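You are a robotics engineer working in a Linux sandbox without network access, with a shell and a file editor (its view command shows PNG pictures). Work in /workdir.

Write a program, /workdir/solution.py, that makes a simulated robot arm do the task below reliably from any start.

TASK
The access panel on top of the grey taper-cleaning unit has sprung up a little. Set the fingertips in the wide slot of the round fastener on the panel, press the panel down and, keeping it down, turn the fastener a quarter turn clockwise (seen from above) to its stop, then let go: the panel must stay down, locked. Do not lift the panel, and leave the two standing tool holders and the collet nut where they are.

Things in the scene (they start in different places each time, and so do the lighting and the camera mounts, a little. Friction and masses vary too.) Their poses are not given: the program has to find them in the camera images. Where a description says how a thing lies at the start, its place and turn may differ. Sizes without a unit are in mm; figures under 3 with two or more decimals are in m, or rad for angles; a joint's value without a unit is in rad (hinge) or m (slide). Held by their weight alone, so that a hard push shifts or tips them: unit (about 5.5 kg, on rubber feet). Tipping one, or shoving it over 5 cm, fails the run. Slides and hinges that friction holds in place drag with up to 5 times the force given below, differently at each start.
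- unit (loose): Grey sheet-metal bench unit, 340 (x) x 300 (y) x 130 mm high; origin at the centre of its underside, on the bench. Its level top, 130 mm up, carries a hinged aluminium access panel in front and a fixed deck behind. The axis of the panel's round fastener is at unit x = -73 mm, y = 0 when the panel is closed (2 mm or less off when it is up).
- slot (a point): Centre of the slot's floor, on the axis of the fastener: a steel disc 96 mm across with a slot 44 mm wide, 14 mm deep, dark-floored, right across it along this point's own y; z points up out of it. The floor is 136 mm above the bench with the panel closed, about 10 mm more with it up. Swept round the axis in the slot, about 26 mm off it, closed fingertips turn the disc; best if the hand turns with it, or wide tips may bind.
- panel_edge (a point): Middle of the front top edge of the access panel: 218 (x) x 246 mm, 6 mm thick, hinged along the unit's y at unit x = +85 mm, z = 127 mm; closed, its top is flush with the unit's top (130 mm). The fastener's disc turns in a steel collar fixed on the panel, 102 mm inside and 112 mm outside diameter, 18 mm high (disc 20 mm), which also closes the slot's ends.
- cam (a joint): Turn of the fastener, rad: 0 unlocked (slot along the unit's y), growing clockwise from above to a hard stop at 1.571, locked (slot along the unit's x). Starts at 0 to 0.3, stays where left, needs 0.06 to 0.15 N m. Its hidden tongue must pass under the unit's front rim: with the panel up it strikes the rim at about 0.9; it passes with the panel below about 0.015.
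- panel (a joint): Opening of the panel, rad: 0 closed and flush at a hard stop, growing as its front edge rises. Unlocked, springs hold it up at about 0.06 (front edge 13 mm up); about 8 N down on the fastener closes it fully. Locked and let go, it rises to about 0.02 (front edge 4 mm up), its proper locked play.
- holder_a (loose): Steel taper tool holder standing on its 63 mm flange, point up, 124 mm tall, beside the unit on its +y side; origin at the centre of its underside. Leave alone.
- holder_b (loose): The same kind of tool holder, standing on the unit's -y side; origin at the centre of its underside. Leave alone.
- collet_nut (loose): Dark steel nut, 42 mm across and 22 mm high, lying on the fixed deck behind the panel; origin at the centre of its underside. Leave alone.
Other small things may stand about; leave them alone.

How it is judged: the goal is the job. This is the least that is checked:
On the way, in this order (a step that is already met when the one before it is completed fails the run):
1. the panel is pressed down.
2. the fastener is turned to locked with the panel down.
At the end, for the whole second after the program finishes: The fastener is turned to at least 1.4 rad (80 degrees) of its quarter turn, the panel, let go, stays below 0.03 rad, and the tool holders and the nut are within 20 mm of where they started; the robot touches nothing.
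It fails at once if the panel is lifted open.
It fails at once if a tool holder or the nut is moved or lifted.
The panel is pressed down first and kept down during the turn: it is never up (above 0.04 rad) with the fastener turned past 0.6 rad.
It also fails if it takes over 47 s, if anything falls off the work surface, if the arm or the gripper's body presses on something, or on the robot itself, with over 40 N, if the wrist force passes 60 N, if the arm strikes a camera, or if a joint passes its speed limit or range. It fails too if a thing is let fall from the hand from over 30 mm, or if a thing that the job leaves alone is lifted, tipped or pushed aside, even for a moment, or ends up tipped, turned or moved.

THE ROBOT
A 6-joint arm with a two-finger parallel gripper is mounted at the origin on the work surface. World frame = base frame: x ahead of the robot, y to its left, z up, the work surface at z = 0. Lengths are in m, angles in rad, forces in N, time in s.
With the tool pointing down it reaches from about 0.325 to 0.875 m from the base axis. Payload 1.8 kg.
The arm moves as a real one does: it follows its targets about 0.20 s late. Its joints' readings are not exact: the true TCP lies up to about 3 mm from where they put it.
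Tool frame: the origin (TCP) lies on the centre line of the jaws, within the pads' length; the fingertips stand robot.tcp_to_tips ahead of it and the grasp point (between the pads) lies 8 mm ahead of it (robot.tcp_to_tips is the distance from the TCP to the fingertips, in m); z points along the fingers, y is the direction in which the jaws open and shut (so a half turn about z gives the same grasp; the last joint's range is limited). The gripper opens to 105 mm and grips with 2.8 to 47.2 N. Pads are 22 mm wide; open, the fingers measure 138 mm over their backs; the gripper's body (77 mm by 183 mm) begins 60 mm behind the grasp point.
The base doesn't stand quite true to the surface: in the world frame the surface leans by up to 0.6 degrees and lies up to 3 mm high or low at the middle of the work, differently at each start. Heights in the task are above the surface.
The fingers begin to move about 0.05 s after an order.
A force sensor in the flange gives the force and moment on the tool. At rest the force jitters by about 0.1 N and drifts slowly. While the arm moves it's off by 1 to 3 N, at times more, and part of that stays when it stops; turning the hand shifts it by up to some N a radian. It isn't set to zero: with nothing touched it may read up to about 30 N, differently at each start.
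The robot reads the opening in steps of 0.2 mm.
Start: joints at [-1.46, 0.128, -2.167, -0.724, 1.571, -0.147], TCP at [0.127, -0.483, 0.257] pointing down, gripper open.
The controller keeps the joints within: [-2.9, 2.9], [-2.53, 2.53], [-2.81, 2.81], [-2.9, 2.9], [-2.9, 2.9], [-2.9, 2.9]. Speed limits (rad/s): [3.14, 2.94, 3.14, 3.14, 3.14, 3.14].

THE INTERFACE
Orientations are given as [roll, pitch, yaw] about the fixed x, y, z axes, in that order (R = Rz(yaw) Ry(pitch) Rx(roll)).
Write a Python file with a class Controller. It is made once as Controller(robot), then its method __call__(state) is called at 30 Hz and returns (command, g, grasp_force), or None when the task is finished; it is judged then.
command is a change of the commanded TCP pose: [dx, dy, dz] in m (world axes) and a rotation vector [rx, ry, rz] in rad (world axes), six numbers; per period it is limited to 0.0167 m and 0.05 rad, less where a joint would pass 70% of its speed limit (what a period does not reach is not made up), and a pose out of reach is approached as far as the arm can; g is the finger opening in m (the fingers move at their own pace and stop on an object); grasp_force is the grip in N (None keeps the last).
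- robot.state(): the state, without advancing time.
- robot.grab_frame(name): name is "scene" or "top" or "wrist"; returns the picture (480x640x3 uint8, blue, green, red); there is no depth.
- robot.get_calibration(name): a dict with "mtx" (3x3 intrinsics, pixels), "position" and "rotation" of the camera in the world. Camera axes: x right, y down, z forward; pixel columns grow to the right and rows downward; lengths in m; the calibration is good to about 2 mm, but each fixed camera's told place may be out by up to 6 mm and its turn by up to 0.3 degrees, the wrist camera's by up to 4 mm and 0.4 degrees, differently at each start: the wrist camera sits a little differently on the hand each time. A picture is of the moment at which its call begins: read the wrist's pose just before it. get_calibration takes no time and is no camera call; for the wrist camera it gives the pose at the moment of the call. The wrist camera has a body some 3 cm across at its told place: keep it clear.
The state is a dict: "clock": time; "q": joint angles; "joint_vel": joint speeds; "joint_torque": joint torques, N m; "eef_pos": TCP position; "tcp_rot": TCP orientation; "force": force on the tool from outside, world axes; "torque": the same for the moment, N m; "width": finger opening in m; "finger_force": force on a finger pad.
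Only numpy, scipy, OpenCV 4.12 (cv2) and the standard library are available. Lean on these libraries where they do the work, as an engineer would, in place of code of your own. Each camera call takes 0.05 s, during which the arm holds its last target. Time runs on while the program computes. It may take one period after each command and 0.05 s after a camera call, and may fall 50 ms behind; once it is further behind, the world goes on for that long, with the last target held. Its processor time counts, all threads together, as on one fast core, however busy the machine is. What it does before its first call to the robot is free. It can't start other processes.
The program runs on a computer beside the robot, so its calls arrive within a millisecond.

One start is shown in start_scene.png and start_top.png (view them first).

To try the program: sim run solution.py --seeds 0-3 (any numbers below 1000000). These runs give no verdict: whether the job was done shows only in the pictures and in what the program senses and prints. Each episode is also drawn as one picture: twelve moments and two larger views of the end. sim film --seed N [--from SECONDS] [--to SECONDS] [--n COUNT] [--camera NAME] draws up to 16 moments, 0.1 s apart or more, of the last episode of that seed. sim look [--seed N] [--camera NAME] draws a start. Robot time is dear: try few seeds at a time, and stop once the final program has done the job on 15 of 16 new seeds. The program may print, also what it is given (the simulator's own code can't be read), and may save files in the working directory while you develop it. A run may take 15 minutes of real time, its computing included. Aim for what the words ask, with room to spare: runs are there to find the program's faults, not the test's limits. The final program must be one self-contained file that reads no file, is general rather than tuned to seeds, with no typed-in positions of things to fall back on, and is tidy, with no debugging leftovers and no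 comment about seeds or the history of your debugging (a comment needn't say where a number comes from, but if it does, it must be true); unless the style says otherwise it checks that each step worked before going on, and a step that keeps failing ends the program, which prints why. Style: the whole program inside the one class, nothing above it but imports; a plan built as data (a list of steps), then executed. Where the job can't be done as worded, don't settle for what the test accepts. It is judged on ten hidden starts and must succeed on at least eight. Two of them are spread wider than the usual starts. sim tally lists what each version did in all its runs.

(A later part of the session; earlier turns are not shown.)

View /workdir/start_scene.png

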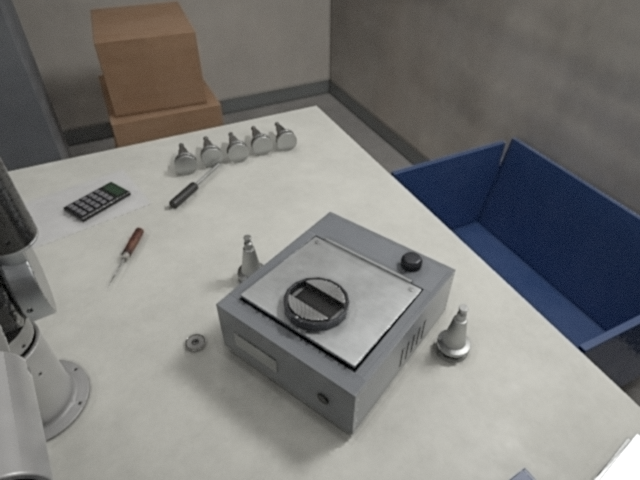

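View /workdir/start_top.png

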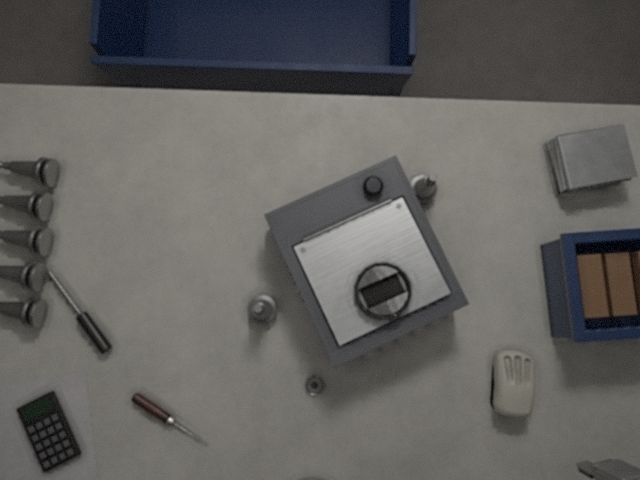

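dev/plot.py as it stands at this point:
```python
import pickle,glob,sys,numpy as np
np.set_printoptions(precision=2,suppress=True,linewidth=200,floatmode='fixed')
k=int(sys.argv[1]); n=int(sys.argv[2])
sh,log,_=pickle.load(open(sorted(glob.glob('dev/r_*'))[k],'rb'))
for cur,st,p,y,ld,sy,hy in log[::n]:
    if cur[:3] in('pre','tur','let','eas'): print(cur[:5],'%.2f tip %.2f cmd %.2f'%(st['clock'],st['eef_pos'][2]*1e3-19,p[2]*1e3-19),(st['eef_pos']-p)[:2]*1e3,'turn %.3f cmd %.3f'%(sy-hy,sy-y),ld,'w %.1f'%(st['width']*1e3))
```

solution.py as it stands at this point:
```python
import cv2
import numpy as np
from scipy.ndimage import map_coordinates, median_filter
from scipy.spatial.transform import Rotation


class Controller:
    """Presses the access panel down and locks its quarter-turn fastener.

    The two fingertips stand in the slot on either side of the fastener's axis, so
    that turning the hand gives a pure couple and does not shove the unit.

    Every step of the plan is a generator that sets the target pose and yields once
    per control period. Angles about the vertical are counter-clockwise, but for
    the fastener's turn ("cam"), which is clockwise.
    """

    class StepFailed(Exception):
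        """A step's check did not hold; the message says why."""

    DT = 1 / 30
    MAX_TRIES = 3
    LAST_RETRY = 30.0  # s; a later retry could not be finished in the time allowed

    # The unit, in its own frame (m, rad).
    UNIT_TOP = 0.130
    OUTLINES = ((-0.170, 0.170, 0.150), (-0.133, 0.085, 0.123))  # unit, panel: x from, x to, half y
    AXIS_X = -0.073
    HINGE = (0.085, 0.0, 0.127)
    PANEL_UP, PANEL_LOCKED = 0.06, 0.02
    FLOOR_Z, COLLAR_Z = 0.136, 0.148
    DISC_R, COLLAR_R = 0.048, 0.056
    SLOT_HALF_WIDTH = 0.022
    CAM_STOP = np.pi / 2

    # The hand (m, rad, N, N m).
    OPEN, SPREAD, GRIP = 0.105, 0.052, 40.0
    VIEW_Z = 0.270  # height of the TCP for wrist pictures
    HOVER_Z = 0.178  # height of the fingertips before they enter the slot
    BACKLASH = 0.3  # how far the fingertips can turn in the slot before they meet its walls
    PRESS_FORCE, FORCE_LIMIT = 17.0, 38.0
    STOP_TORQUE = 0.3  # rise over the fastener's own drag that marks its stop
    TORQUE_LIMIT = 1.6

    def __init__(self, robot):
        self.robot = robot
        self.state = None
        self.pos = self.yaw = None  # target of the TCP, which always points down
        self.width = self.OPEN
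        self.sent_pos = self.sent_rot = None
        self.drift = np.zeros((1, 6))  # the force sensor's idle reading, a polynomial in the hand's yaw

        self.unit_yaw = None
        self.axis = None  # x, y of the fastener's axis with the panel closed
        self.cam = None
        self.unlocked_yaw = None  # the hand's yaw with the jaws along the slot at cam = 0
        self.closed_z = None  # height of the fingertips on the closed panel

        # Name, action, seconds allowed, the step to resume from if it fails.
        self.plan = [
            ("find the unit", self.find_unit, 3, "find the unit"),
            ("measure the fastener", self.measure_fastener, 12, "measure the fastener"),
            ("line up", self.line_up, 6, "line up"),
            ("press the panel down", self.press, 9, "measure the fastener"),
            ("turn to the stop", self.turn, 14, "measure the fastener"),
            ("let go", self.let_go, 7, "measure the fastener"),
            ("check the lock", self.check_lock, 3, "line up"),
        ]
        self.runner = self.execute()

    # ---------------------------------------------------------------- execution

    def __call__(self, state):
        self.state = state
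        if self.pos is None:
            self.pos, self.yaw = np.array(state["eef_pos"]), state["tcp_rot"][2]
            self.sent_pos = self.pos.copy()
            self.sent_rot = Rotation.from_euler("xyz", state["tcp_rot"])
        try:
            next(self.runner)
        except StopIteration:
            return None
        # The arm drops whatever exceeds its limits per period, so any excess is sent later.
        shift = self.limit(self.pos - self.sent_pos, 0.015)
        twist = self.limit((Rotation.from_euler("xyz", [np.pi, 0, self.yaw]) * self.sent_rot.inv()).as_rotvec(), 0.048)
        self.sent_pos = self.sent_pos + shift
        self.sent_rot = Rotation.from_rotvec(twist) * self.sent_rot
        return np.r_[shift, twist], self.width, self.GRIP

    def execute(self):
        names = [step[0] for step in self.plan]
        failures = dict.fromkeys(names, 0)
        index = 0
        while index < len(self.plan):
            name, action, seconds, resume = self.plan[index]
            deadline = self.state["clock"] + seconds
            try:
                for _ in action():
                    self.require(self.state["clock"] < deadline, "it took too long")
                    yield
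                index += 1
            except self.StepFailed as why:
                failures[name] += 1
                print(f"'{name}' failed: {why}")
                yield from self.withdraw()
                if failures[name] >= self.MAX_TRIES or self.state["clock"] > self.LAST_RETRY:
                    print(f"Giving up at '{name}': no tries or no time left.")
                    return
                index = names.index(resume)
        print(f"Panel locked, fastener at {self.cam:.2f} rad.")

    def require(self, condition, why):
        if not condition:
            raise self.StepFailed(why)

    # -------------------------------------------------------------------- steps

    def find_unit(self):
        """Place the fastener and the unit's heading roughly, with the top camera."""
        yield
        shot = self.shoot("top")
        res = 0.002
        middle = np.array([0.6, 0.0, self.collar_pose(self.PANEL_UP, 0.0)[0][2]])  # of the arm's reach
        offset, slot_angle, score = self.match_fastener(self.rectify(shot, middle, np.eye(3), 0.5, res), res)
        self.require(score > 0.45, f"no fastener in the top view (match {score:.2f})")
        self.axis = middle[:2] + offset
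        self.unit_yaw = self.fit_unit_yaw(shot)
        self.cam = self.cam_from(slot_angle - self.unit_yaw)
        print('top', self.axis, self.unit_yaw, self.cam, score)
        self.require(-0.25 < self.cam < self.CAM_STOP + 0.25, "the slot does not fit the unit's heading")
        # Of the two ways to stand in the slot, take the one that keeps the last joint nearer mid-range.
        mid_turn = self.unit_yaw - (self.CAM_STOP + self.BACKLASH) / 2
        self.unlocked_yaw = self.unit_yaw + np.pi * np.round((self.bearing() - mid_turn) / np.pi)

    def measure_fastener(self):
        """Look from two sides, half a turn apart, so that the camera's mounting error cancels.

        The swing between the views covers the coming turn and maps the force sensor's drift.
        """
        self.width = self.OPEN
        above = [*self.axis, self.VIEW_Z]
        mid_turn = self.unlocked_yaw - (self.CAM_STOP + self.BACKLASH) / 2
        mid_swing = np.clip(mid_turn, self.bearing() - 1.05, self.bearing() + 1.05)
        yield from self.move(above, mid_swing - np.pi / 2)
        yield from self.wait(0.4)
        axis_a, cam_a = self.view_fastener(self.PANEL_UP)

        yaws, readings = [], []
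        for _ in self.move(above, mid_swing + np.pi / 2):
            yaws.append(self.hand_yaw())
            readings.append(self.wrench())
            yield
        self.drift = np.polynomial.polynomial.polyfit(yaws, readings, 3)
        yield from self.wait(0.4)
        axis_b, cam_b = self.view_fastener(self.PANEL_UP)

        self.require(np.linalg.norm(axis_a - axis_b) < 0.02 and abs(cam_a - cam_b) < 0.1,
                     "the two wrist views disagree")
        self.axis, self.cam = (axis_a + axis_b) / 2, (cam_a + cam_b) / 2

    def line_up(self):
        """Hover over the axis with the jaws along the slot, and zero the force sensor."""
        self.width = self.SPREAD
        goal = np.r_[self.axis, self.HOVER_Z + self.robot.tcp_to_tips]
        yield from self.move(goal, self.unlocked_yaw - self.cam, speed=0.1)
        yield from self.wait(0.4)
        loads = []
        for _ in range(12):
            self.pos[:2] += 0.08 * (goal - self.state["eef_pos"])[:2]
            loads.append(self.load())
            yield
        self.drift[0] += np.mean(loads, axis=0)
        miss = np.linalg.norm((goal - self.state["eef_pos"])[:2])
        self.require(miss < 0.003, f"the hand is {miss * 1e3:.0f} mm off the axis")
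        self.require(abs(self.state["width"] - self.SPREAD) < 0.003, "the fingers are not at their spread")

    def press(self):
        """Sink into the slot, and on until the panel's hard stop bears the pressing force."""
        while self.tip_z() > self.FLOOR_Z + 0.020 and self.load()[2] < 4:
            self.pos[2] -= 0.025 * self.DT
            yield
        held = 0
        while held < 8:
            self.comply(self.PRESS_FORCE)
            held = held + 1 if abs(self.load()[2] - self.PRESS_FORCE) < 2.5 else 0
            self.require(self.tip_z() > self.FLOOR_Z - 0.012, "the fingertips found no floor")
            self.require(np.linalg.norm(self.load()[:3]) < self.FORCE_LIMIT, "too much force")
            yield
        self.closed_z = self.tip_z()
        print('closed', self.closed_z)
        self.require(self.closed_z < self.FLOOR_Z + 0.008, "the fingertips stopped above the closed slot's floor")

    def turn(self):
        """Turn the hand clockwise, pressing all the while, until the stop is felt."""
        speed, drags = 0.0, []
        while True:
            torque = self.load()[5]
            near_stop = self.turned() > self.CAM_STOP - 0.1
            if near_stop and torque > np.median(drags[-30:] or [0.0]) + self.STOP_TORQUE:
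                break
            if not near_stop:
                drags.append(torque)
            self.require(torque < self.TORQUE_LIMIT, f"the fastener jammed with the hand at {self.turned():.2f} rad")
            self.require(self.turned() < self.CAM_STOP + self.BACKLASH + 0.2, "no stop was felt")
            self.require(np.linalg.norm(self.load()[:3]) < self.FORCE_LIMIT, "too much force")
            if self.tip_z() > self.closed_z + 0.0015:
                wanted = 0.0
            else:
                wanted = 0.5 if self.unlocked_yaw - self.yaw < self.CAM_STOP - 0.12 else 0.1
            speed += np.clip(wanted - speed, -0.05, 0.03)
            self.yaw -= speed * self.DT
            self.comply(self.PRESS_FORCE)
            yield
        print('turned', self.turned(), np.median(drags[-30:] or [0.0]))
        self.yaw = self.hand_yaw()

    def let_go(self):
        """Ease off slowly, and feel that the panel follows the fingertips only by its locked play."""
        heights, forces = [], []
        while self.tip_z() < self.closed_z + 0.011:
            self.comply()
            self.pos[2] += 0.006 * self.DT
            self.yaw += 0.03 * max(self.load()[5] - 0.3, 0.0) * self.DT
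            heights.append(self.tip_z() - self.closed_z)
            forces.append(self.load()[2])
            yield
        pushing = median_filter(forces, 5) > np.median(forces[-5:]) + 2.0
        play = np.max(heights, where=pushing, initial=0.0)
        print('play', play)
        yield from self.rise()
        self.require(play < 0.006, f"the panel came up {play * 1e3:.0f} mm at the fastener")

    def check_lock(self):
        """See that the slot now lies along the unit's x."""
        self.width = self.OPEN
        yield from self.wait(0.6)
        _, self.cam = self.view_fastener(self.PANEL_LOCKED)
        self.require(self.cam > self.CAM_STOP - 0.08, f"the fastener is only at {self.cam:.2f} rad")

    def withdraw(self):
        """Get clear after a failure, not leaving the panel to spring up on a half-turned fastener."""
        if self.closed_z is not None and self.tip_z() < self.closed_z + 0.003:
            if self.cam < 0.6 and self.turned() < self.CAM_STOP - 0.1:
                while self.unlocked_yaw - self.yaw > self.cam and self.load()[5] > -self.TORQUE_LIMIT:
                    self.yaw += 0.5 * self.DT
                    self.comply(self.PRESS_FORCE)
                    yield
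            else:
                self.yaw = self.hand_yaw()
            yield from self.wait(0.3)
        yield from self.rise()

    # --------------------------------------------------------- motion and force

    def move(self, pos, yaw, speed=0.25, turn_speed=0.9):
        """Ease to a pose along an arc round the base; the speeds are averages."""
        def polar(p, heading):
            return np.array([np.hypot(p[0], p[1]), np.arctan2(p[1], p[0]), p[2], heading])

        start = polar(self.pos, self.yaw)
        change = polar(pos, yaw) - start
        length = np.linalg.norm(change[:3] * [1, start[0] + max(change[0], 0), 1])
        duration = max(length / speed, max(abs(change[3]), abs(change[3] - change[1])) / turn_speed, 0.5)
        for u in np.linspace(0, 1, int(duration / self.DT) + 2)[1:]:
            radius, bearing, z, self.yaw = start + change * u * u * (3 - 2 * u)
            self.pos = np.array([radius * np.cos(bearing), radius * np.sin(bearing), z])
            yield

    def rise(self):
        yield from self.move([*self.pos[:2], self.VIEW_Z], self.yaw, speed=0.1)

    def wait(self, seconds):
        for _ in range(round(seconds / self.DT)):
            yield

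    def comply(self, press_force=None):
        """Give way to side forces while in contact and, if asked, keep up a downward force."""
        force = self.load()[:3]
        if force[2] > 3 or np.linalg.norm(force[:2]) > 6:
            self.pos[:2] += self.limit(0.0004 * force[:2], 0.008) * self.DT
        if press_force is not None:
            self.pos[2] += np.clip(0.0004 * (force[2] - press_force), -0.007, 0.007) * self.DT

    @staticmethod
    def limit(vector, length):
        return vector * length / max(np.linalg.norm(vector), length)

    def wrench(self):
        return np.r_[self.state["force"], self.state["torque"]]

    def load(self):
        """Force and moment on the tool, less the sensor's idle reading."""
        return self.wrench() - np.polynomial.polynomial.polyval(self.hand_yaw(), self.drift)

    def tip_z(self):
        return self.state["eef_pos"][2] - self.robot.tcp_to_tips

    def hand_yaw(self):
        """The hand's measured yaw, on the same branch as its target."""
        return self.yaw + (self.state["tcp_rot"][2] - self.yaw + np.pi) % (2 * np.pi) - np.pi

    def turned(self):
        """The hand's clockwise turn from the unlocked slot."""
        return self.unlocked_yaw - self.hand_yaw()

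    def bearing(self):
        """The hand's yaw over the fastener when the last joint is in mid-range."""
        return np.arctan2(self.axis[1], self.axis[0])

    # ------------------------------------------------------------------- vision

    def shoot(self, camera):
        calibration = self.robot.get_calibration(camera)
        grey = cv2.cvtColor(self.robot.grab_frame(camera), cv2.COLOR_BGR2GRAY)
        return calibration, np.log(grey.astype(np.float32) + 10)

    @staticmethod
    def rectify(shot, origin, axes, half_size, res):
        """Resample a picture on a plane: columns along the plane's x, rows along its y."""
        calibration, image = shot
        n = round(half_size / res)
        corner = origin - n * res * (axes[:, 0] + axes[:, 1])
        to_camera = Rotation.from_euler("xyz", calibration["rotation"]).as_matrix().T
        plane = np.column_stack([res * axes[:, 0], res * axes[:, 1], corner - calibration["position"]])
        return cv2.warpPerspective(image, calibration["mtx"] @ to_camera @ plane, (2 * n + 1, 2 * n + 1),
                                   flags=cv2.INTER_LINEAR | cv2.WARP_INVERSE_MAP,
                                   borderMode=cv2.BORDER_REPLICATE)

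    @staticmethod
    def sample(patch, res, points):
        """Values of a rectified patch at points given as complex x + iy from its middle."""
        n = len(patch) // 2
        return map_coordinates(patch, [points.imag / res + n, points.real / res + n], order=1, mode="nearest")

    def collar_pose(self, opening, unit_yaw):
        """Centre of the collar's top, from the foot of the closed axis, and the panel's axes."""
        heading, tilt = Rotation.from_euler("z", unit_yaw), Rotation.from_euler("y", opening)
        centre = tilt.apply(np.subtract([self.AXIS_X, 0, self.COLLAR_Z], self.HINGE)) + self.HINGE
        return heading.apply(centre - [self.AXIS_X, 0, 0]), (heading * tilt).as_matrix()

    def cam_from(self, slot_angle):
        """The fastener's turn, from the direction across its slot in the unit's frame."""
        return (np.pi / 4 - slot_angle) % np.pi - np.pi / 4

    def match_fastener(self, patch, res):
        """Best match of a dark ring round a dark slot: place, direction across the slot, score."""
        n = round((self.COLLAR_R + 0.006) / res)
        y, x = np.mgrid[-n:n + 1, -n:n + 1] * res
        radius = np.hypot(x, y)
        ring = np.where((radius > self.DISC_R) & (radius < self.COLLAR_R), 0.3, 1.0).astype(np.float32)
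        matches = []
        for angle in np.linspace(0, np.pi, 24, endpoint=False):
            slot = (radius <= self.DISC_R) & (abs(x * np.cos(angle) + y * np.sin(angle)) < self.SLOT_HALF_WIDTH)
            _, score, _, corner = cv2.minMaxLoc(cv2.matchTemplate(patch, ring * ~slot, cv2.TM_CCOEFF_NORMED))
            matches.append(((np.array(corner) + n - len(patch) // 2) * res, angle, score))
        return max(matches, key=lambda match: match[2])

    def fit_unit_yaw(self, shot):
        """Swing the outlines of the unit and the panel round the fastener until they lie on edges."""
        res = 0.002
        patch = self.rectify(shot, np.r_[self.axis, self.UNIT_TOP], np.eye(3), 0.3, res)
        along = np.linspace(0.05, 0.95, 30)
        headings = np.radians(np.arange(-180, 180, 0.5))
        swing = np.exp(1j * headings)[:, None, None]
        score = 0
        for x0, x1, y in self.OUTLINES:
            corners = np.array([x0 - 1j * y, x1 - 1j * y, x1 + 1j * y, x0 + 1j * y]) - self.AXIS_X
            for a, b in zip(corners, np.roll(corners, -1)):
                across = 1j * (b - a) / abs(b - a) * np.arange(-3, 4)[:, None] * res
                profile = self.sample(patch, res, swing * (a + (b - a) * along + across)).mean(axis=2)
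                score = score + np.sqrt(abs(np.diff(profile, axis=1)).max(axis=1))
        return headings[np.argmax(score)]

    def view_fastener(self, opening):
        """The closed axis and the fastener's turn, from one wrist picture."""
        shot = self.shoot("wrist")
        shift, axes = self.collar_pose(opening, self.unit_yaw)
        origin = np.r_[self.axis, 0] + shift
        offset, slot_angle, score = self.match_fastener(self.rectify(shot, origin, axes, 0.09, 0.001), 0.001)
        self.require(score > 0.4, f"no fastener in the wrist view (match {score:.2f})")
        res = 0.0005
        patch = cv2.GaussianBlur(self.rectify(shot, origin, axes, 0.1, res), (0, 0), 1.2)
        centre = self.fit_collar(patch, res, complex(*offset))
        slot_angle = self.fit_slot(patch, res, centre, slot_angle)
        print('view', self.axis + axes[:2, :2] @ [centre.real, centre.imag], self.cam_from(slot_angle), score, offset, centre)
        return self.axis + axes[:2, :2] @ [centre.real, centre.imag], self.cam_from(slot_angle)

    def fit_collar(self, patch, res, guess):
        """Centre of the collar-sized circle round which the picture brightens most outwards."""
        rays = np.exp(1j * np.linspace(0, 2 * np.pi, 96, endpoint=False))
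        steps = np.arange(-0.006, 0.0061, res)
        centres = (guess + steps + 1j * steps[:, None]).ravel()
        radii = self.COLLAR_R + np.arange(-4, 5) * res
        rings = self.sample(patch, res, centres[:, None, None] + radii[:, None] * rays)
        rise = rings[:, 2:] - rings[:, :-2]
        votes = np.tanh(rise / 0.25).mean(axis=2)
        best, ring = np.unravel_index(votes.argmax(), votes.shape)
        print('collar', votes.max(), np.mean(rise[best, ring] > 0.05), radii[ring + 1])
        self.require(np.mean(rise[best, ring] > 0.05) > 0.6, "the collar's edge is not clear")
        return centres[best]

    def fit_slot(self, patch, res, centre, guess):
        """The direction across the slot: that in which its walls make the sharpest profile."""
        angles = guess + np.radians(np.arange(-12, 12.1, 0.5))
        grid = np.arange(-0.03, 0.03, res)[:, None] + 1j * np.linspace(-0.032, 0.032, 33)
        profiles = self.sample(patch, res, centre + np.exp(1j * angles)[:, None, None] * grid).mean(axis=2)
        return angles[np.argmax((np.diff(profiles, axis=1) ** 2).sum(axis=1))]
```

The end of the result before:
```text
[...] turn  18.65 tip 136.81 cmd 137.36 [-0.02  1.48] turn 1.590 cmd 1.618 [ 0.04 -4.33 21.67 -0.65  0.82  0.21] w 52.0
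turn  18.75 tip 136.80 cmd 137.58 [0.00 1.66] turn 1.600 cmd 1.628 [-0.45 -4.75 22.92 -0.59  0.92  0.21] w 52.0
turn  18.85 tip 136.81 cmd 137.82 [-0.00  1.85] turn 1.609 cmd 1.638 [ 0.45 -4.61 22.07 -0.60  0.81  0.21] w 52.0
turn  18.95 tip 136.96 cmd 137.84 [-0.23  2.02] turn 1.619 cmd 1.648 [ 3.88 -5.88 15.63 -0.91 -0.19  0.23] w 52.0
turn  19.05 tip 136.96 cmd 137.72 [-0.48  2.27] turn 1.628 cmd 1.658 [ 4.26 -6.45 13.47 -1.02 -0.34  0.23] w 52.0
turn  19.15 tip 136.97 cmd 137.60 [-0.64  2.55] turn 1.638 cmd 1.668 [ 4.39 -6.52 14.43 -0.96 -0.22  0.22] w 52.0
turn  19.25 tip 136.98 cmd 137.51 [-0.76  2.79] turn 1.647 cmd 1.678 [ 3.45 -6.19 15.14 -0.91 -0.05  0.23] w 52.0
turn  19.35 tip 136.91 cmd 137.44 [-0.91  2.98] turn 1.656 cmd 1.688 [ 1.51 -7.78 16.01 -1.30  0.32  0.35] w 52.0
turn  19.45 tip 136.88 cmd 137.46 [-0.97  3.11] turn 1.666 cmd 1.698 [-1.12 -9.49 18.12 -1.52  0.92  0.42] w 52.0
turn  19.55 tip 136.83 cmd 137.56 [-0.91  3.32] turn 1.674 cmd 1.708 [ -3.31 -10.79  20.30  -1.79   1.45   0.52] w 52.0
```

```bash
cd /workdir; cat > dev/orbit.py <<'E'
import pickle,glob,sys,numpy as np
np.set_printoptions(precision=2,suppress=True,linewidth=200,floatmode='fixed')
for f in sorted(glob.glob('dev/r_*'))[int(sys.argv[1]):]:
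    sh,log,d=pickle.load(open(f,'rb'))
    T=[l for l in log if l[0].startswith('turn')]
    t=np.array([l[1]['clock'] for l in T]); T=[l for l,u in zip(T,t) if u>t[-1]-6]
    p=np.array([complex(*(l[1]['eef_pos'][:2]-d['axis'])) for l in T])*1e3; a=np.array([l[5]-l[6] for l in T])
    c=np.array([complex(*(l[2][:2]-d['axis'])) for l in T])*1e3
    x=np.linalg.lstsq(np.c_[np.ones(len(a)),np.exp(-1j*(a-a[0]))],p,rcond=None)[0]
    i=[np.argmin(abs(a-v)) for v in (0,.6,.9,1.2,1.5,1.62)]
    print('yaw %.2f hand0 %.2f'%(d['yaw'],T[0][6]),'centre,e',x,'\n  meas',p[i],'\n  cmd ',c[i],'\n  Fz',np.array([T[k][4][2] for k in i]), max(l[4][2] for l in T), 'rp',np.array([T[k][1]['tcp_rot'][1] for k in i])*1e3)
E
python3 dev/orbit.py 1
```

```text
yaw -0.64 hand0 2.30 centre,e [-0.83+0.44j  0.33-0.13j] 
  meas [-0.71+0.38j -0.50+0.08j -0.44+0.11j -0.54+0.21j -0.95+0.12j -0.97+0.17j] 
  cmd  [-2.80+1.22j -3.31+0.97j -3.77+0.69j -4.50+0.83j -4.41+0.60j -4.06-0.24j] 
  Fz [14.41 15.60 23.80 27.23 13.72 14.18] 27.54419703124826 rp [ 3.18  4.88  2.15 -1.76 -5.01 -6.39]
yaw 0.01 hand0 -0.05 centre,e [-0.43-0.61j -0.48+0.83j] 
  meas [-0.92+0.25j -0.16+0.21j -0.07+0.19j  0.31+0.07j  0.17+0.15j  0.39-0.35j] 
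  cmd  [-4.35-0.80j -3.23+0.01j -2.28+0.42j -2.12+0.37j -0.71+0.28j -0.11-0.38j] 
  Fz [16.89 21.44 25.91 31.84 17.40 20.69] 33.54479318316679 rp [-13.33 -15.57 -12.99  -8.10  -2.30  -3.15]
yaw -0.28 hand0 -0.47 centre,e [-0.22+0.21j -0.80+0.19j] 
  meas [-0.69+0.12j -0.91+0.85j -0.80+1.26j -0.51+1.15j -0.27+0.86j -0.19+0.62j] 
  cmd  [-3.77+1.47j -4.42+2.24j -3.89+2.46j -2.65+2.41j -1.41+1.73j -1.73+0.99j] 
  Fz [15.00 16.32 14.46 20.45 20.56 27.73] 27.726683945684528 rp [-12.96 -12.26  -9.56  -6.52  -2.96  -2.38]
yaw 0.19 hand0 0.04 centre,e [-0.34+0.10j -0.55-0.14j] 
  meas [-0.33-0.13j -1.04+0.35j -1.07+0.65j -0.92+0.67j -0.44+0.66j -0.46-0.09j] 
  cmd  [-3.54-0.09j -4.99+0.38j -4.39+0.59j -2.67+1.02j -1.64+0.87j -0.19-0.11j] 
  Fz [15.75 18.89 17.97 19.41 24.64 17.24] 29.602115079120466 rp [-13.41 -12.01  -9.66  -6.38  -2.14  -4.02]
yaw -0.44 hand0 -0.71 centre,e [-0.73+0.04j  0.62-0.50j] 
  meas [-0.44-0.30j -0.09-0.72j -0.27-0.74j -0.87-0.62j -0.96-0.62j -1.18-1.04j] 
  cmd  [-3.68+1.32j -4.13-0.20j -5.34-1.19j -4.51-1.94j -3.80-2.90j -3.85-4.52j] 
  Fz [16.12 21.92 30.51 12.80 16.78 21.93] 30.5102389106083 rp [-12.78 -13.37 -10.29  -6.05  -1.68  -0.60]
yaw -0.31 hand0 -0.54 centre,e [-1.38-0.07j  0.64+0.53j] 
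  meas [-0.78+0.27j -0.62+0.29j -0.36-0.22j -0.19-0.23j -0.91-0.58j -0.90-0.55j] 
  cmd  [-4.01+0.18j -4.10+1.14j -2.62+1.05j -1.83+0.54j -1.61-0.32j -0.67-2.57j] 
  Fz [15.24 14.22 21.81 29.28 15.26 15.63] 36.48035211088357 rp [-12.36 -11.28 -10.16  -5.90  -4.36  -4.30]
```

```bash
cd /workdir; python3 - <<'E'
s=open('solution.py').read()
a=s.index('    def comply'); b=s.index('    @staticmethod\n    def limit')
s=s[:a]+'''    def comply(self, press_force=None):
        """Give way to side forces and, if asked, keep up a downward force.

        Small side forces are borne: chasing them through the joints' friction upsets the press.
        """
        force = self.load()[:3]
        excess = force[:2] - self.limit(force[:2], self.SIDE_FORCE)
        self.pos[:2] += self.limit(0.0005 * excess, 0.008) * self.DT
        if press_force is not None:
            self.pos[2] += np.clip(0.0004 * (force[2] - press_force), -0.007, 0.007) * self.DT

'''+s[b:]
s=s.replace("PRESS_FORCE, FORCE_LIMIT = 17.0, 38.0","PRESS_FORCE, SIDE_FORCE, FORCE_LIMIT = 16.0, 7.0, 45.0")
open('solution.py','w').write(s)
E
cat solution.py dev/tail.py > dev/d.py; sim run dev/d.py --seeds 4,7 | grep -v -e collar -e view;  python3 dev/plot.py -1 5 | awk '$2>13 && $2<21.5'; python3 dev/plot.py -2 5 | awk '$2>13 && $2<21.5'
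```

```text
seed 4: ran (25.12 s, 0.12 s of it while the program computed)
  peaks (forces smoothed over 0.04 s; joint_speed as a share of its limit): {'wrist_N': 42.24, 'joint_speed': 0.43}
  printed:
    top [0.5   0.036] -0.4363323129985824 0.34906585039886595 0.8176155090332031
    closed 0.13923587794541956
    turned 1.6982988026367951 0.18305177766146583
    play 0.005650051892104518
    Panel locked, fastener at 1.57 rad.
    turn Fz 10.4..39.2 rise 0.43 mm | side 18.7 Tz -0.18..0.55 minFz -11.0 | q6 2.47 idle [-1.    0.19 -0.36  0.01 -0.02 -0.  ]
seed 7: ran (23.72 s, 0.15 s of it while the program computed)
  peaks (forces smoothed over 0.04 s; joint_speed as a share of its limit): {'wrist_N': 28.92, 'joint_speed': 0.43}
  printed:
    top [0.474 0.048] -0.30543261909900765 0.21816615649929139 0.7674893140792847
    closed 0.13696618188964876
    turned 1.6221854166992622 0.23097788479862086
    play 0.003493990609113262
    Panel locked, fastener at 1.57 rad.
    turn Fz 10.1..27.0 rise 0.26 mm | side 14.0 Tz -0.07..0.58 minFz -1.3 | q6 2.47 idle [ 0.45 -0.17  0.49  0.    0.    0.01]
seed 4 drawn, picture: /workdir/pics/film_12_4.png
seed 7 drawn, picture: /workdir/pics/film_12_7.png
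2 run
press 13.15 tip 140.32 cmd 138.39 [ 0.08 -0.59] turn 0.266 cmd 0.266 [-6.26  0.01  6.63 -0.24  1.36 -0.15] w 52.0
press 13.32 tip 139.71 cmd 137.81 [ 0.09 -0.62] turn 0.266 cmd 0.266 [-6.43  0.22  7.84 -0.31  1.42 -0.16] w 52.0
press 13.48 tip 139.35 cmd 137.28 [ 0.29 -0.72] turn 0.266 cmd 0.266 [-7.10 -0.09  8.90 -0.39  1.55 -0.16] w 52.0
press 13.65 tip 139.27 cmd 136.93 [ 0.72 -0.91] turn 0.266 cmd 0.266 [-7.97 -1.02 11.58 -0.61  1.83 -0.17] w 52.0
press 13.82 tip 139.24 cmd 136.70 [ 1.14 -1.04] turn 0.266 cmd 0.266 [-8.85 -1.68 12.92 -0.78  1.99 -0.16] w 52.2
press 13.98 tip 139.22 cmd 136.57 [ 1.52 -1.06] turn 0.266 cmd 0.266 [-9.79 -2.73 14.49 -0.99  2.19 -0.17] w 52.2
turn  14.15 tip 139.24 cmd 136.43 [ 1.52 -1.07] turn 0.266 cmd 0.267 [-6.82 -2.14 13.89 -0.90  1.64 -0.09] w 52.0
turn  14.32 tip 139.23 cmd 136.30 [ 1.54 -1.07] turn 0.266 cmd 0.287 [-6.85 -1.82 14.21 -0.89  1.70 -0.10] w 52.0
turn  14.48 tip 139.32 cmd 136.13 [ 1.75 -1.26] turn 0.276 cmd 0.332 [-2.09 -4.46 11.18 -1.26  0.74  0.09] w 52.0
turn  14.65 tip 139.30 cmd 135.81 [ 1.94 -1.46] turn 0.312 cmd 0.402 [-2.24 -5.92 12.13 -1.54  0.69  0.16] w 52.0
turn  14.82 tip 139.29 cmd 135.60 [ 2.15 -1.82] turn 0.373 cmd 0.485 [-2.09 -5.93 13.03 -1.47  0.74  0.15] w 52.0
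turn  14.98 tip 139.30 cmd 135.50 [ 2.33 -2.25] turn 0.450 cmd 0.569 [-3.60 -6.50 15.79 -1.67  1.17  0.16] w 52.0
turn  15.15 tip 139.27 cmd 135.58 [ 2.41 -2.36] turn 0.532 cmd 0.652 [-6.07 -7.27 17.74 -1.81  1.67  0.17] w 52.2
turn  15.32 tip 139.24 cmd 135.80 [ 2.58 -2.43] turn 0.616 cmd 0.735 [-8.32 -7.79 20.13 -1.92  2.33  0.19] w 52.2
turn  15.48 tip 139.26 cmd 136.19 [ 2.99 -2.46] turn 0.699 cmd 0.819 [-11.54  -8.35  22.19  -2.01   2.85   0.19] w 52.2
turn  15.65 tip 139.10 cmd 136.81 [ 3.32 -2.35] turn 0.782 cmd 0.902 [-12.61  -7.27  28.76  -1.90   3.43   0.18] w 52.2
turn  15.82 tip 138.95 cmd 137.90 [ 3.76 -2.22] turn 0.865 cmd 0.985 [-16.58  -6.63  35.56  -1.77   4.35   0.20] w 52.2
turn  15.98 tip 139.17 cmd 138.99 [ 4.12 -2.06] turn 0.948 cmd 1.069 [-12.61  -4.92  28.36  -1.21   3.42   0.19] w 52.2
turn  16.15 tip 139.63 cmd 139.11 [ 3.62 -2.03] turn 1.031 cmd 1.152 [-3.71 -3.53 13.01 -0.71  1.04  0.18] w 52.0
turn  16.32 tip 139.63 cmd 138.77 [ 3.22 -2.08] turn 1.115 cmd 1.235 [-2.25 -3.57 11.08 -0.63  0.85  0.19] w 52.0
turn  16.48 tip 139.50 cmd 138.69 [ 3.07 -2.11] turn 1.198 cmd 1.319 [-9.16 -2.94 17.66 -0.61  2.34  0.20] w 52.0
turn  16.65 tip 139.30 cmd 139.04 [ 2.94 -2.01] turn 1.281 cmd 1.402 [-11.02  -2.14  23.96  -0.38   3.12   0.19] w 52.2
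turn  16.82 tip 139.49 cmd 139.42 [ 2.92 -1.86] turn 1.364 cmd 1.480 [-10.33  -1.86  18.24  -0.25   2.61   0.20] w 52.2
turn  16.98 tip 139.49 cmd 139.47 [ 2.67 -1.79] turn 1.443 cmd 1.522 [-8.55 -1.55 15.80 -0.15  2.19  0.19] w 52.2
turn  17.15 tip 139.49 cmd 139.41 [ 2.60 -1.63] turn 1.496 cmd 1.539 [-7.87 -1.07 15.25 -0.07  2.07  0.17] w 52.2
turn  17.32 tip 139.48 cmd 139.36 [ 2.40 -1.60] turn 1.523 cmd 1.555 [-6.12 -1.10 15.23 -0.09  1.67  0.18] w 52.0
turn  17.48 tip 139.44 cmd 139.33 [ 2.32 -1.60] turn 1.542 cmd 1.572 [-6.29 -0.89 16.06  0.01  1.85  0.18] w 52.0
turn  17.65 tip 139.42 cmd 139.36 [ 2.28 -1.57] turn 1.560 cmd 1.589 [-7.17 -0.21 16.65  0.11  2.01  0.17] w 52.0
turn  17.82 tip 139.40 cmd 139.42 [ 2.26 -1.46] turn 1.576 cmd 1.605 [-7.69 -0.30 16.74  0.13  2.15  0.17] w 52.0
turn  17.98 tip 139.42 cmd 139.46 [ 2.38 -1.46] turn 1.593 cmd 1.622 [-9.09  0.12 16.45  0.23  2.40  0.19] w 52.2
turn  18.15 tip 139.42 cmd 139.48 [ 2.47 -1.46] turn 1.610 cmd 1.639 [-7.49 -0.15 16.65  0.18  2.07  0.19] w 52.2
turn  18.32 tip 139.47 cmd 139.40 [ 2.34 -1.45] turn 1.626 cmd 1.655 [-5.98 -0.72 14.27  0.09  1.68  0.18] w 52.0
turn  18.48 tip 139.44 cmd 139.33 [ 2.27 -1.42] turn 1.643 cmd 1.672 [-6.32 -0.13 15.12  0.19  1.83  0.17] w 52.0
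turn  18.65 tip 139.40 cmd 139.33 [ 2.23 -1.34] turn 1.660 cmd 1.689 [-7.17 -0.55 16.40  0.22  1.92  0.19] w 52.0
turn  18.82 tip 139.37 cmd 139.37 [ 2.28 -1.29] turn 1.676 cmd 1.705 [-8.69  0.85 17.06  0.36  2.20  0.18] w 52.2
turn  18.98 tip 139.38 cmd 139.49 [ 2.57 -1.39] turn 1.692 cmd 1.722 [-11.17  -5.07  18.11  -0.62   2.77   0.42] w 52.2
press 13.02 tip 139.48 cmd 137.48 [ 0.06 -0.44] turn 0.235 cmd 0.236 [-4.88  1.58  5.86  0.51  0.98  0.23] w 52.0
press 13.18 tip 138.87 cmd 136.84 [ 0.13 -0.45] turn 0.235 cmd 0.236 [-5.72  1.33  6.72  0.48  1.03  0.22] w 52.0
press 13.35 tip 138.28 cmd 136.23 [ 0.20 -0.47] turn 0.235 cmd 0.236 [-5.79  1.22  7.05  0.43  1.08  0.22] w 52.0
press 13.52 tip 137.71 cmd 135.64 [ 0.24 -0.47] turn 0.235 cmd 0.236 [-5.70  0.66  7.31  0.41  0.98  0.18] w 52.0
press 13.68 tip 137.18 cmd 135.10 [ 0.29 -0.48] turn 0.235 cmd 0.236 [-6.54  0.67  8.47  0.41  1.18  0.23] w 52.0
press 13.85 tip 137.10 cmd 134.71 [ 0.70 -0.53] turn 0.235 cmd 0.236 [-7.50 -1.06 11.07  0.16  1.36  0.23] w 52.0
press 14.02 tip 137.02 cmd 134.47 [ 1.08 -0.55] turn 0.235 cmd 0.236 [-8.24 -2.41 13.00  0.05  1.45  0.21] w 52.0
press 14.18 tip 136.99 cmd 134.32 [ 1.34 -0.58] turn 0.235 cmd 0.236 [-8.65 -2.10 14.53  0.11  1.47  0.21] w 52.0
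press 14.35 tip 136.97 cmd 134.22 [ 1.53 -0.54] turn 0.235 cmd 0.236 [-8.28 -2.22 14.61  0.12  1.43  0.22] w 52.0
turn  14.52 tip 136.97 cmd 134.12 [ 1.64 -0.52] turn 0.235 cmd 0.251 [-8.43 -2.18 14.50  0.12  1.35  0.19] w 52.0
turn  14.68 tip 136.96 cmd 134.05 [ 1.71 -0.47] turn 0.246 cmd 0.291 [-8.40 -1.75 14.59  0.21  1.37  0.22] w 52.0
turn  14.85 tip 136.94 cmd 133.98 [ 1.75 -0.45] turn 0.278 cmd 0.356 [-7.65 -1.45 14.83  0.23  1.26  0.21] w 52.0
turn  15.02 tip 136.95 cmd 133.91 [ 1.77 -0.43] turn 0.333 cmd 0.438 [-7.40 -1.02 14.87  0.26  1.23  0.23] w 52.0
turn  15.18 tip 136.88 cmd 133.86 [ 1.77 -0.43] turn 0.408 cmd 0.522 [-7.96 -0.28 15.42  0.28  1.34  0.23] w 52.0
turn  15.35 tip 136.89 cmd 133.86 [ 1.82 -0.42] turn 0.489 cmd 0.605 [-8.11 -0.07 16.20  0.32  1.43  0.23] w 52.0
turn  15.52 tip 136.87 cmd 133.90 [ 1.89 -0.42] turn 0.572 cmd 0.688 [-8.41  1.74 16.68  0.37  1.52  0.24] w 52.0
turn  15.68 tip 136.85 cmd 133.97 [ 1.99 -0.42] turn 0.655 cmd 0.772 [-8.05  2.07 17.31  0.42  1.60  0.23] w 52.0
turn  15.85 tip 136.86 cmd 134.06 [ 2.08 -0.44] turn 0.738 cmd 0.855 [-7.71  3.24 17.54  0.45  1.64  0.25] w 52.0
turn  16.02 tip 136.86 cmd 134.16 [ 2.17 -0.48] turn 0.822 cmd 0.938 [-7.60  2.82 17.57  0.44  1.62  0.23] w 52.0
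turn  16.18 tip 136.91 cmd 134.22 [ 2.25 -0.69] turn 0.905 cmd 1.022 [-2.90  1.22 15.19  0.12  0.94  0.23] w 52.0
turn  16.35 tip 136.91 cmd 134.10 [ 2.24 -0.86] turn 0.989 cmd 1.105 [-2.18 -0.82 13.59 -0.20  0.80  0.22] w 52.0
turn  16.52 tip 136.92 cmd 134.02 [ 2.24 -1.11] turn 1.072 cmd 1.188 [-1.76 -2.41 14.81 -0.55  0.86  0.22] w 52.0
turn  16.68 tip 136.93 cmd 133.97 [ 2.23 -1.28] turn 1.155 cmd 1.272 [-2.04 -3.61 15.61 -0.84  1.11  0.23] w 52.0
turn  16.85 tip 136.90 cmd 134.02 [ 2.18 -1.30] turn 1.239 cmd 1.355 [-5.22 -4.56 17.96 -0.79  1.72  0.24] w 52.0
turn  17.02 tip 136.89 cmd 134.25 [ 2.24 -1.23] turn 1.322 cmd 1.438 [-8.07 -3.87 20.65 -0.62  2.36  0.23] w 52.2
turn  17.18 tip 136.85 cmd 134.62 [ 2.42 -1.11] turn 1.405 cmd 1.505 [-10.63  -2.22  23.12  -0.37   2.97   0.23] w 52.2
turn  17.35 tip 136.84 cmd 135.15 [ 2.82 -0.99] turn 1.475 cmd 1.532 [-12.86  -1.33  24.63  -0.10   3.42   0.25] w 52.2
turn  17.52 tip 136.85 cmd 135.74 [ 3.37 -0.93] turn 1.516 cmd 1.548 [-13.98  -0.84  24.69   0.11   3.64   0.23] w 52.2
turn  17.68 tip 136.79 cmd 136.45 [ 3.47 -0.90] turn 1.539 cmd 1.565 [-9.15 -1.17 26.72  0.04  2.85  0.23] w 52.2
turn  17.85 tip 137.18 cmd 136.49 [ 3.25 -0.97] turn 1.557 cmd 1.582 [-1.36 -3.31 11.49 -0.59  0.72  0.24] w 52.0
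turn  18.02 tip 137.21 cmd 136.13 [ 3.11 -1.00] turn 1.574 cmd 1.598 [ 0.28 -4.37 10.59 -0.78  0.28  0.20] w 52.0
turn  18.18 tip 137.20 cmd 135.81 [ 3.06 -1.22] turn 1.590 cmd 1.615 [-2.08 -7.34 11.93 -1.19  0.85  0.31] w 52.0
turn  18.35 tip 137.18 cmd 135.62 [ 3.12 -1.36] turn 1.606 cmd 1.632 [-5.65 -9.56 14.13 -1.68  1.57  0.47] w 52.0
```

```bash
cd /workdir; python3 dev/plot.py -1 3 | awk '$2>18.8 && $2<22.5'; python3 dev/orbit.py -2
```

```bash
cd /workdir; cat > dev/q.py <<'E'
import pickle,glob,sys,numpy as np
from scipy.spatial.transform import Rotation as R
np.set_printoptions(precision=1,suppress=True,linewidth=200,floatmode='fixed')
sh,log,d=pickle.load(open(sorted(glob.glob('dev/r_*'))[int(sys.argv[1])],'rb'))
T=[l for l in log if l[0][:3] in('pre','tur','let')]
q0=[l for l in T if l[0][:3]=='tur'][0][1]['q']
for l in T[::6]:
    st=l[1]
    if l[1]['eef_pos'][2]>.168: continue
    print(l[0][:4],'%.2f'%st['clock'],'dq',(st['q']-q0)[:5]*1e3,'tilt',R.from_euler('xyz',st['tcp_rot']).as_matrix()[:2,2]*1e3,'p',(st['eef_pos']-np.r_[d['axis'],.158])*1e3,'cmd',(l[2]-np.r_[d['axis'],.158])*1e3,l[4][:3],st['joint_torque'][:5])
E
python3 dev/q.py -1
```

```text
turn  18.82 tip 139.37 cmd 139.37 [ 2.28 -1.29] turn 1.676 cmd 1.705 [-8.69  0.85 17.06  0.36  2.20  0.18] w 52.2
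turn  18.92 tip 139.35 cmd 139.43 [ 2.40 -1.35] turn 1.686 cmd 1.715 [-10.98  -2.24  17.84  -0.11   2.69   0.33] w 52.2
turn  19.02 tip 139.36 cmd 139.51 [ 2.64 -1.37] turn 1.695 cmd 1.725 [-11.42  -6.05  17.90  -0.87   2.79   0.45] w 52.0
yaw -0.31 hand0 -0.54 centre,e [-0.06-0.17j  0.88+0.22j] 
  meas [ 0.97-0.18j  0.74-0.12j  0.82-0.32j  0.78-0.93j  0.67-0.80j -0.18-1.71j] 
  cmd  [-0.65+0.34j -1.19+0.30j -1.43+0.37j -1.43+0.37j -2.49+0.15j -3.20-0.40j] 
  Fz [14.33 16.59 15.19 17.05 25.02 16.92] 27.02315509104818 rp [-7.65 -6.56 -5.54 -6.10 -3.06 -6.34]
yaw -0.44 hand0 -0.70 centre,e [-1.45-0.78j  3.38-1.56j] 
  meas [ 0.94-1.89j  1.68-3.59j  1.02-4.53j -0.47-4.70j -1.89-4.38j -2.40-4.20j] 
  cmd  [-0.60-0.83j -0.88-1.15j -3.00-2.38j -3.55-2.59j -4.40-2.76j -4.77-2.75j] 
  Fz [14.42 19.98 39.18 17.66 15.53 14.49] 39.184490003714814 rp [ -8.54 -12.49 -10.91  -7.85  -4.96  -3.68]
```

```text
pres 11.65 dq [  0.1 -28.9   8.2  42.5   2.6] tilt [ 1.6 -1.7] p [-0.1 -1.3  8.7] cmd [-0.1 -0.7  6.3] [-1.9  0.6  1.5] [-11.2  -3.3   1.4  -6.2  -0.6]
pres 11.85 dq [  0.0 -25.1   7.1  37.9   2.7] tilt [ 1.4 -1.6] p [-0.1 -1.3  7.4] cmd [-0.1 -0.7  5.2] [-2.7  1.2  2.9] [-11.2  -3.1   1.4  -6.2  -0.7]
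pres 12.05 dq [  0.1 -21.8   6.2  33.5   2.6] tilt [ 1.4 -1.7] p [-0.1 -1.2  6.3] cmd [-0.1 -0.7  4.2] [-3.3  1.3  3.5] [-11.2  -2.9   1.5  -6.2  -0.7]
pres 12.25 dq [  0.1 -18.6   5.2  29.5   2.6] tilt [ 1.4 -1.6] p [-0.1 -1.3  5.2] cmd [-0.1 -0.7  3.2] [-3.6  2.2  3.4] [-11.0  -2.7   1.6  -6.3  -0.6]
pres 12.45 dq [  0.1 -15.6   4.4  25.6   2.6] tilt [ 1.4 -1.7] p [-0.1 -1.3  4.2] cmd [-0.1 -0.7  2.3] [-4.7  1.4  4.4] [-11.1  -2.5   1.6  -6.3  -0.6]
pres 12.65 dq [  0.0 -12.8   3.6  21.9   2.6] tilt [ 1.5 -1.7] p [-0.1 -1.3  3.3] cmd [-0.1 -0.7  1.4] [-4.8  1.3  5.4] [-11.1  -2.4   1.7  -6.2  -0.6]
pres 12.85 dq [  0.1 -10.2   2.8  18.4   2.5] tilt [ 1.6 -1.8] p [-0.1 -1.3  2.5] cmd [-0.1 -0.7  0.5] [-5.7  0.5  6.1] [-11.2  -2.3   1.6  -6.2  -0.6]
pres 13.05 dq [ 0.0 -7.7  2.1 15.1  2.4] tilt [ 1.7 -1.9] p [-0.1 -1.3  1.7] cmd [-0.1 -0.7 -0.2] [-6.3  0.2  6.8] [-11.2  -2.1   1.6  -6.2  -0.6]
pres 13.25 dq [ 0.0 -5.4  1.4 12.0  2.4] tilt [ 1.8 -2.0] p [-0.0 -1.3  1.0] cmd [-0.1 -0.7 -1.0] [-6.3  0.1  7.3] [-11.1  -1.9   1.6  -6.2  -0.6]
pres 13.45 dq [ 0.1 -3.3  0.9  8.9  2.1] tilt [ 2.3 -2.3] p [ 0.1 -1.4  0.3] cmd [-0.1 -0.7 -1.6] [-6.8 -0.2  9.2] [-11.2  -1.6   1.4  -5.8  -0.4]
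pres 13.65 dq [ 0.0 -1.7  1.0  5.4  1.0] tilt [ 4.0 -3.5] p [ 0.5 -1.6  0.3] cmd [-0.2 -0.7 -2.1] [-8.0 -1.0 11.6] [-11.1  -0.3   0.5  -5.6  -0.1]
pres 13.85 dq [ 0.0 -0.6  0.9  3.1  0.3] tilt [ 5.2 -4.3] p [ 0.9 -1.8  0.2] cmd [-0.3 -0.8 -2.3] [-9.0 -1.7 13.4] [-11.2   0.3  -0.5  -5.3   0.1]
pres 14.05 dq [ 0.0 -0.1  0.7  1.4 -0.0] tilt [ 6.1 -4.7] p [ 1.0 -1.9  0.2] cmd [-0.6 -0.8 -2.5] [-7.4 -2.1 14.1] [-11.5   0.6  -0.0  -5.1   0.2]
turn 14.25 dq [-0.0  0.1 -0.2 -0.6 -0.0] tilt [ 7.1 -4.8] p [ 0.9 -1.9  0.2] cmd [-0.6 -0.8 -2.7] [-6.6 -2.1 13.9] [-11.7   1.0  -0.5  -4.8   0.2]
turn 14.45 dq [-0.0  0.4 -0.4 -1.8 -0.5] tilt [ 7.7 -5.3] p [ 1.0 -2.0  0.3] cmd [-0.6 -0.8 -2.8] [-4.3 -3.8 12.3] [-11.7   1.0  -0.7  -4.5   0.4]
turn 14.65 dq [-0.0  1.2 -0.3 -3.6 -1.8] tilt [ 8.8 -6.6] p [ 1.3 -2.3  0.3] cmd [-0.6 -0.8 -3.2] [-2.2 -5.9 12.1] [-11.6   0.6  -0.9  -4.1   0.8]
turn 14.85 dq [-0.8  1.8 -0.2 -5.1 -2.2] tilt [ 9.7 -7.2] p [ 1.6 -2.8  0.3] cmd [-0.6 -0.8 -3.4] [-2.0 -5.9 13.4] [-8.7  1.3 -1.1 -3.8  0.9]
turn 15.05 dq [-1.5  2.2 -0.2 -5.9 -2.5] tilt [10.0 -7.5] p [ 1.7 -3.2  0.3] cmd [-0.7 -0.9 -3.5] [-5.1 -7.7 17.0] [-8.4  2.4 -1.2 -3.8  0.9]
turn 15.25 dq [-1.8  2.2 -0.3 -5.9 -3.6] tilt [ 9.9 -8.6] p [ 1.7 -3.5  0.3] cmd [-0.8 -1.1 -3.3] [-7.2 -7.6 19.1] [-8.2  1.8 -1.4 -3.7  1.2]
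turn 15.45 dq [-2.3  2.1 -0.4 -5.8 -4.3] tilt [ 9.7 -9.3] p [ 1.6 -3.9  0.2] cmd [-1.2 -1.4 -2.9] [-11.2  -7.9  22.8] [-7.9 -1.6 -1.9 -3.3  1.4]
turn 15.65 dq [-2.9  2.1 -1.0 -5.9 -4.3] tilt [ 9.3 -9.3] p [ 1.4 -4.2  0.1] cmd [-1.9 -1.9 -2.2] [-12.6  -7.3  28.8] [-8.4 -8.5 -2.0 -2.6  1.4]
turn 15.85 dq [-3.5  1.9 -1.8 -6.0 -4.3] tilt [ 8.8 -9.2] p [ 1.1 -4.5 -0.1] cmd [-2.8 -2.3 -0.9] [-16.8  -6.6  37.7] [ -8.9 -20.7  -2.7  -1.5   1.4]
turn 16.05 dq [-4.0 -0.4 -3.6 -5.9 -3.6] tilt [ 9.1 -8.6] p [ 0.5 -4.6  0.4] cmd [-3.5 -2.6  0.2] [-8.1 -3.9 20.1] [ -9.9 -26.4  -2.1   0.4   1.5]
turn 16.25 dq [-4.4 -2.3 -4.8 -4.6 -3.4] tilt [ 8.5 -8.3] p [-0.1 -4.6  0.7] cmd [-3.5 -2.6 -0.1] [-2.1 -3.1 10.6] [-10.2 -30.0  -2.1   1.0   1.4]
turn 16.45 dq [-4.5 -2.7 -5.0 -3.2 -3.5] tilt [ 7.4 -8.3] p [-0.4 -4.7  0.5] cmd [-3.5 -2.6 -0.3] [-7.4 -2.9 15.9] [-10.1 -28.7  -2.4   0.5   1.3]
turn 16.65 dq [-4.5 -2.9 -5.8 -3.2 -3.4] tilt [ 6.7 -8.2] p [-0.8 -4.7  0.3] cmd [-3.8 -2.7  0.0] [-11.0  -2.1  24.0] [-10.3 -28.8  -1.1   0.4   1.5]
turn 16.85 dq [-4.5 -4.3 -6.9 -2.5 -3.3] tilt [ 6.4 -8.0] p [-1.3 -4.6  0.5] cmd [-4.2 -2.7  0.4] [-8.5 -1.8 18.0] [-10.8 -28.4  -0.3   0.5   1.5]
turn 17.05 dq [-4.5 -5.4 -7.0 -0.2 -3.2] tilt [ 5.1 -7.8] p [-1.7 -4.5  0.5] cmd [-4.3 -2.7  0.4] [-8.3 -0.6 15.4] [-11.2 -29.5  -1.2   0.0   1.5]
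turn 17.25 dq [-4.5 -5.9 -7.5  0.3 -2.5] tilt [ 4.6 -7.1] p [-2.0 -4.4  0.5] cmd [-4.4 -2.8  0.4] [-5.6 -1.7 14.7] [-11.4 -29.1  -0.9  -0.1   1.3]
turn 17.45 dq [-4.5 -6.0 -7.8  0.2 -2.5] tilt [ 4.5 -7.1] p [-2.1 -4.3  0.5] cmd [-4.4 -2.8  0.3] [-6.2 -0.7 15.6] [-11.3 -28.9  -0.9  -0.1   1.2]
turn 17.65 dq [-4.5 -6.0 -7.9  0.2 -2.4] tilt [ 4.4 -7.0] p [-2.1 -4.3  0.4] cmd [-4.4 -2.8  0.4] [-7.2 -0.2 16.7] [-11.5 -28.5  -0.7  -0.2   1.3]
turn 17.85 dq [-4.4 -6.1 -8.1  0.3 -1.9] tilt [ 4.4 -6.4] p [-2.2 -4.2  0.4] cmd [-4.5 -2.8  0.4] [-8.4  0.1 16.9] [-11.4 -28.7  -0.7  -0.2   1.1]
turn 18.05 dq [-4.4 -6.3 -8.1  0.4 -1.8] tilt [ 4.4 -6.4] p [-2.2 -4.2  0.4] cmd [-4.7 -2.8  0.5] [-9.9  0.3 16.7] [-11.5 -29.2  -1.0  -0.1   1.0]
turn 18.25 dq [-4.5 -6.7 -8.7  0.3 -1.9] tilt [ 4.3 -6.4] p [-2.4 -4.2  0.5] cmd [-4.8 -2.7  0.5] [-6.4 -0.8 14.5] [-11.5 -29.1  -0.6   0.0   1.1]
turn 18.45 dq [-4.5 -6.8 -8.9  0.2 -1.8] tilt [ 4.3 -6.4] p [-2.5 -4.2  0.5] cmd [-4.8 -2.7  0.3] [-6.9 -0.2 15.3] [-11.6 -28.8  -0.8  -0.2   1.0]
turn 18.65 dq [-4.4 -6.8 -9.0  0.2 -1.4] tilt [ 4.1 -6.0] p [-2.5 -4.1  0.4] cmd [-4.8 -2.7  0.3] [-7.2 -0.5 16.4] [-11.6 -28.3  -0.7  -0.4   0.8]
turn 18.85 dq [-4.4 -6.8 -9.1  0.3 -1.2] tilt [ 4.1 -5.7] p [-2.6 -4.0  0.4] cmd [-4.9 -2.7  0.4] [-8.9  0.6 17.0] [-11.7 -28.5  -0.8  -0.3   0.8]
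let  19.05 dq [-4.5 -6.8 -9.1  0.3 -2.1] tilt [ 4.0 -6.6] p [-2.6 -4.3  0.4] cmd [-5.3 -2.9  0.7] [-11.1  -7.1  18.5] [-11.9 -30.4  -1.5  -0.3   0.8]
let  19.25 dq [ -5.5  -8.0 -10.0   0.3  -1.4] tilt [ 4.3 -6.0] p [-2.9 -4.6  0.6] cmd [-5.5 -3.0  1.9] [-0.8 -1.3  6.9] [-10.8 -32.5  -1.0   0.4   0.9]
let  19.45 dq [ -5.5 -10.5  -9.9   2.2  -1.1] tilt [ 5.0 -5.7] p [-2.9 -4.5  1.5] cmd [-5.5 -3.0  3.1] [3.8 0.9 4.5] [-11.1 -33.2  -0.2   1.0   0.8]
let  19.65 dq [ -5.5 -14.3  -9.9   6.4  -0.9] tilt [ 4.7 -5.5] p [-3.3 -4.4  2.5] cmd [-5.5 -3.0  4.3] [5.3 0.4 4.0] [-11.1 -32.9   1.4   1.1   0.8]
let  19.85 dq [ -5.5 -18.8  -9.9  14.0  -0.7] tilt [ 1.6 -5.1] p [-4.2 -4.3  3.2] cmd [-5.5 -3.0  5.5] [ 6.1 -0.7  3.1] [-11.0 -33.2   2.9   1.1   0.8]
let  20.05 dq [ -5.5 -23.4 -10.0  19.4  -0.1] tilt [ 0.7 -4.4] p [-4.8 -4.2  4.3] cmd [-5.5 -3.0  6.7] [4.9 0.8 1.4] [-11.1 -33.7   4.6   0.7   0.7]
let  20.25 dq [ -5.4 -27.5 -10.1  28.0   1.5] tilt [-3.7 -2.4] p [-6.0 -3.7  4.5] cmd [-5.5 -3.0  7.9] [ 5.2  2.6 -2.0] [-11.0 -34.9   7.1   0.0   0.3]
let  20.45 dq [ -5.4 -31.3 -10.1  33.8   2.4] tilt [-5.6 -1.3] p [-6.7 -3.4  5.2] cmd [-5.5 -3.0  9.1] [ 6.7  3.8 -4.1] [-11.1 -37.1   8.7  -0.3   0.1]
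let  20.65 dq [ -5.4 -34.6 -10.1  38.7   3.1] tilt [-7.2 -0.5] p [-7.3 -3.3  5.8] cmd [-5.4 -3.0 10.3] [ 7.8  4.4 -5.7] [-10.9 -37.5  10.6  -0.3  -0.1]
let  20.85 dq [ -5.4 -37.9 -10.1  43.6   3.8] tilt [-8.7  0.3] p [-7.9 -3.1  6.4] cmd [-5.1 -2.8 11.5] [ 8.8  5.1 -6.5] [-10.4 -37.8  13.1  -0.3  -0.4]
let  21.05 dq [ -5.4 -40.9 -10.1  48.4   4.3] tilt [-10.4   1.0] p [-8.5 -2.9  6.9] cmd [-4.7 -2.6 12.7] [10.7  5.7 -7.5] [ -9.7 -38.3  16.0  -0.1  -0.6]
let  21.25 dq [ -5.3 -43.6  -8.6  54.9   4.8] tilt [-12.7   1.7] p [-8.8 -2.8  7.4] cmd [-4.3 -2.3 13.9] [ 8.6  6.6 -8.7] [ -8.6 -39.0  16.6  -0.8  -0.8]
let  21.45 dq [ -5.3 -46.2  -7.1  61.1   4.9] tilt [-14.8   2.0] p [-9.0 -2.7  7.9] cmd [-4.0 -2.1 15.1] [ 7.7  7.3 -9.9] [ -7.5 -39.8  17.8  -1.2  -0.7]
let  21.65 dq [ -5.3 -49.1  -5.7  67.0   5.3] tilt [-16.4   2.5] p [-9.2 -2.6  8.6] cmd [-3.8 -1.9 16.3] [  6.1   8.0 -10.4] [ -6.4 -40.1  18.8  -1.6  -0.8]
let  21.85 dq [ -5.3 -52.1  -4.4  72.6   5.5] tilt [-17.6   2.9] p [-9.3 -2.6  9.5] cmd [-3.7 -1.6 17.5] [ 3.5  8.4 -8.8] [ -5.3 -40.1  19.5  -1.7  -1.0]
```

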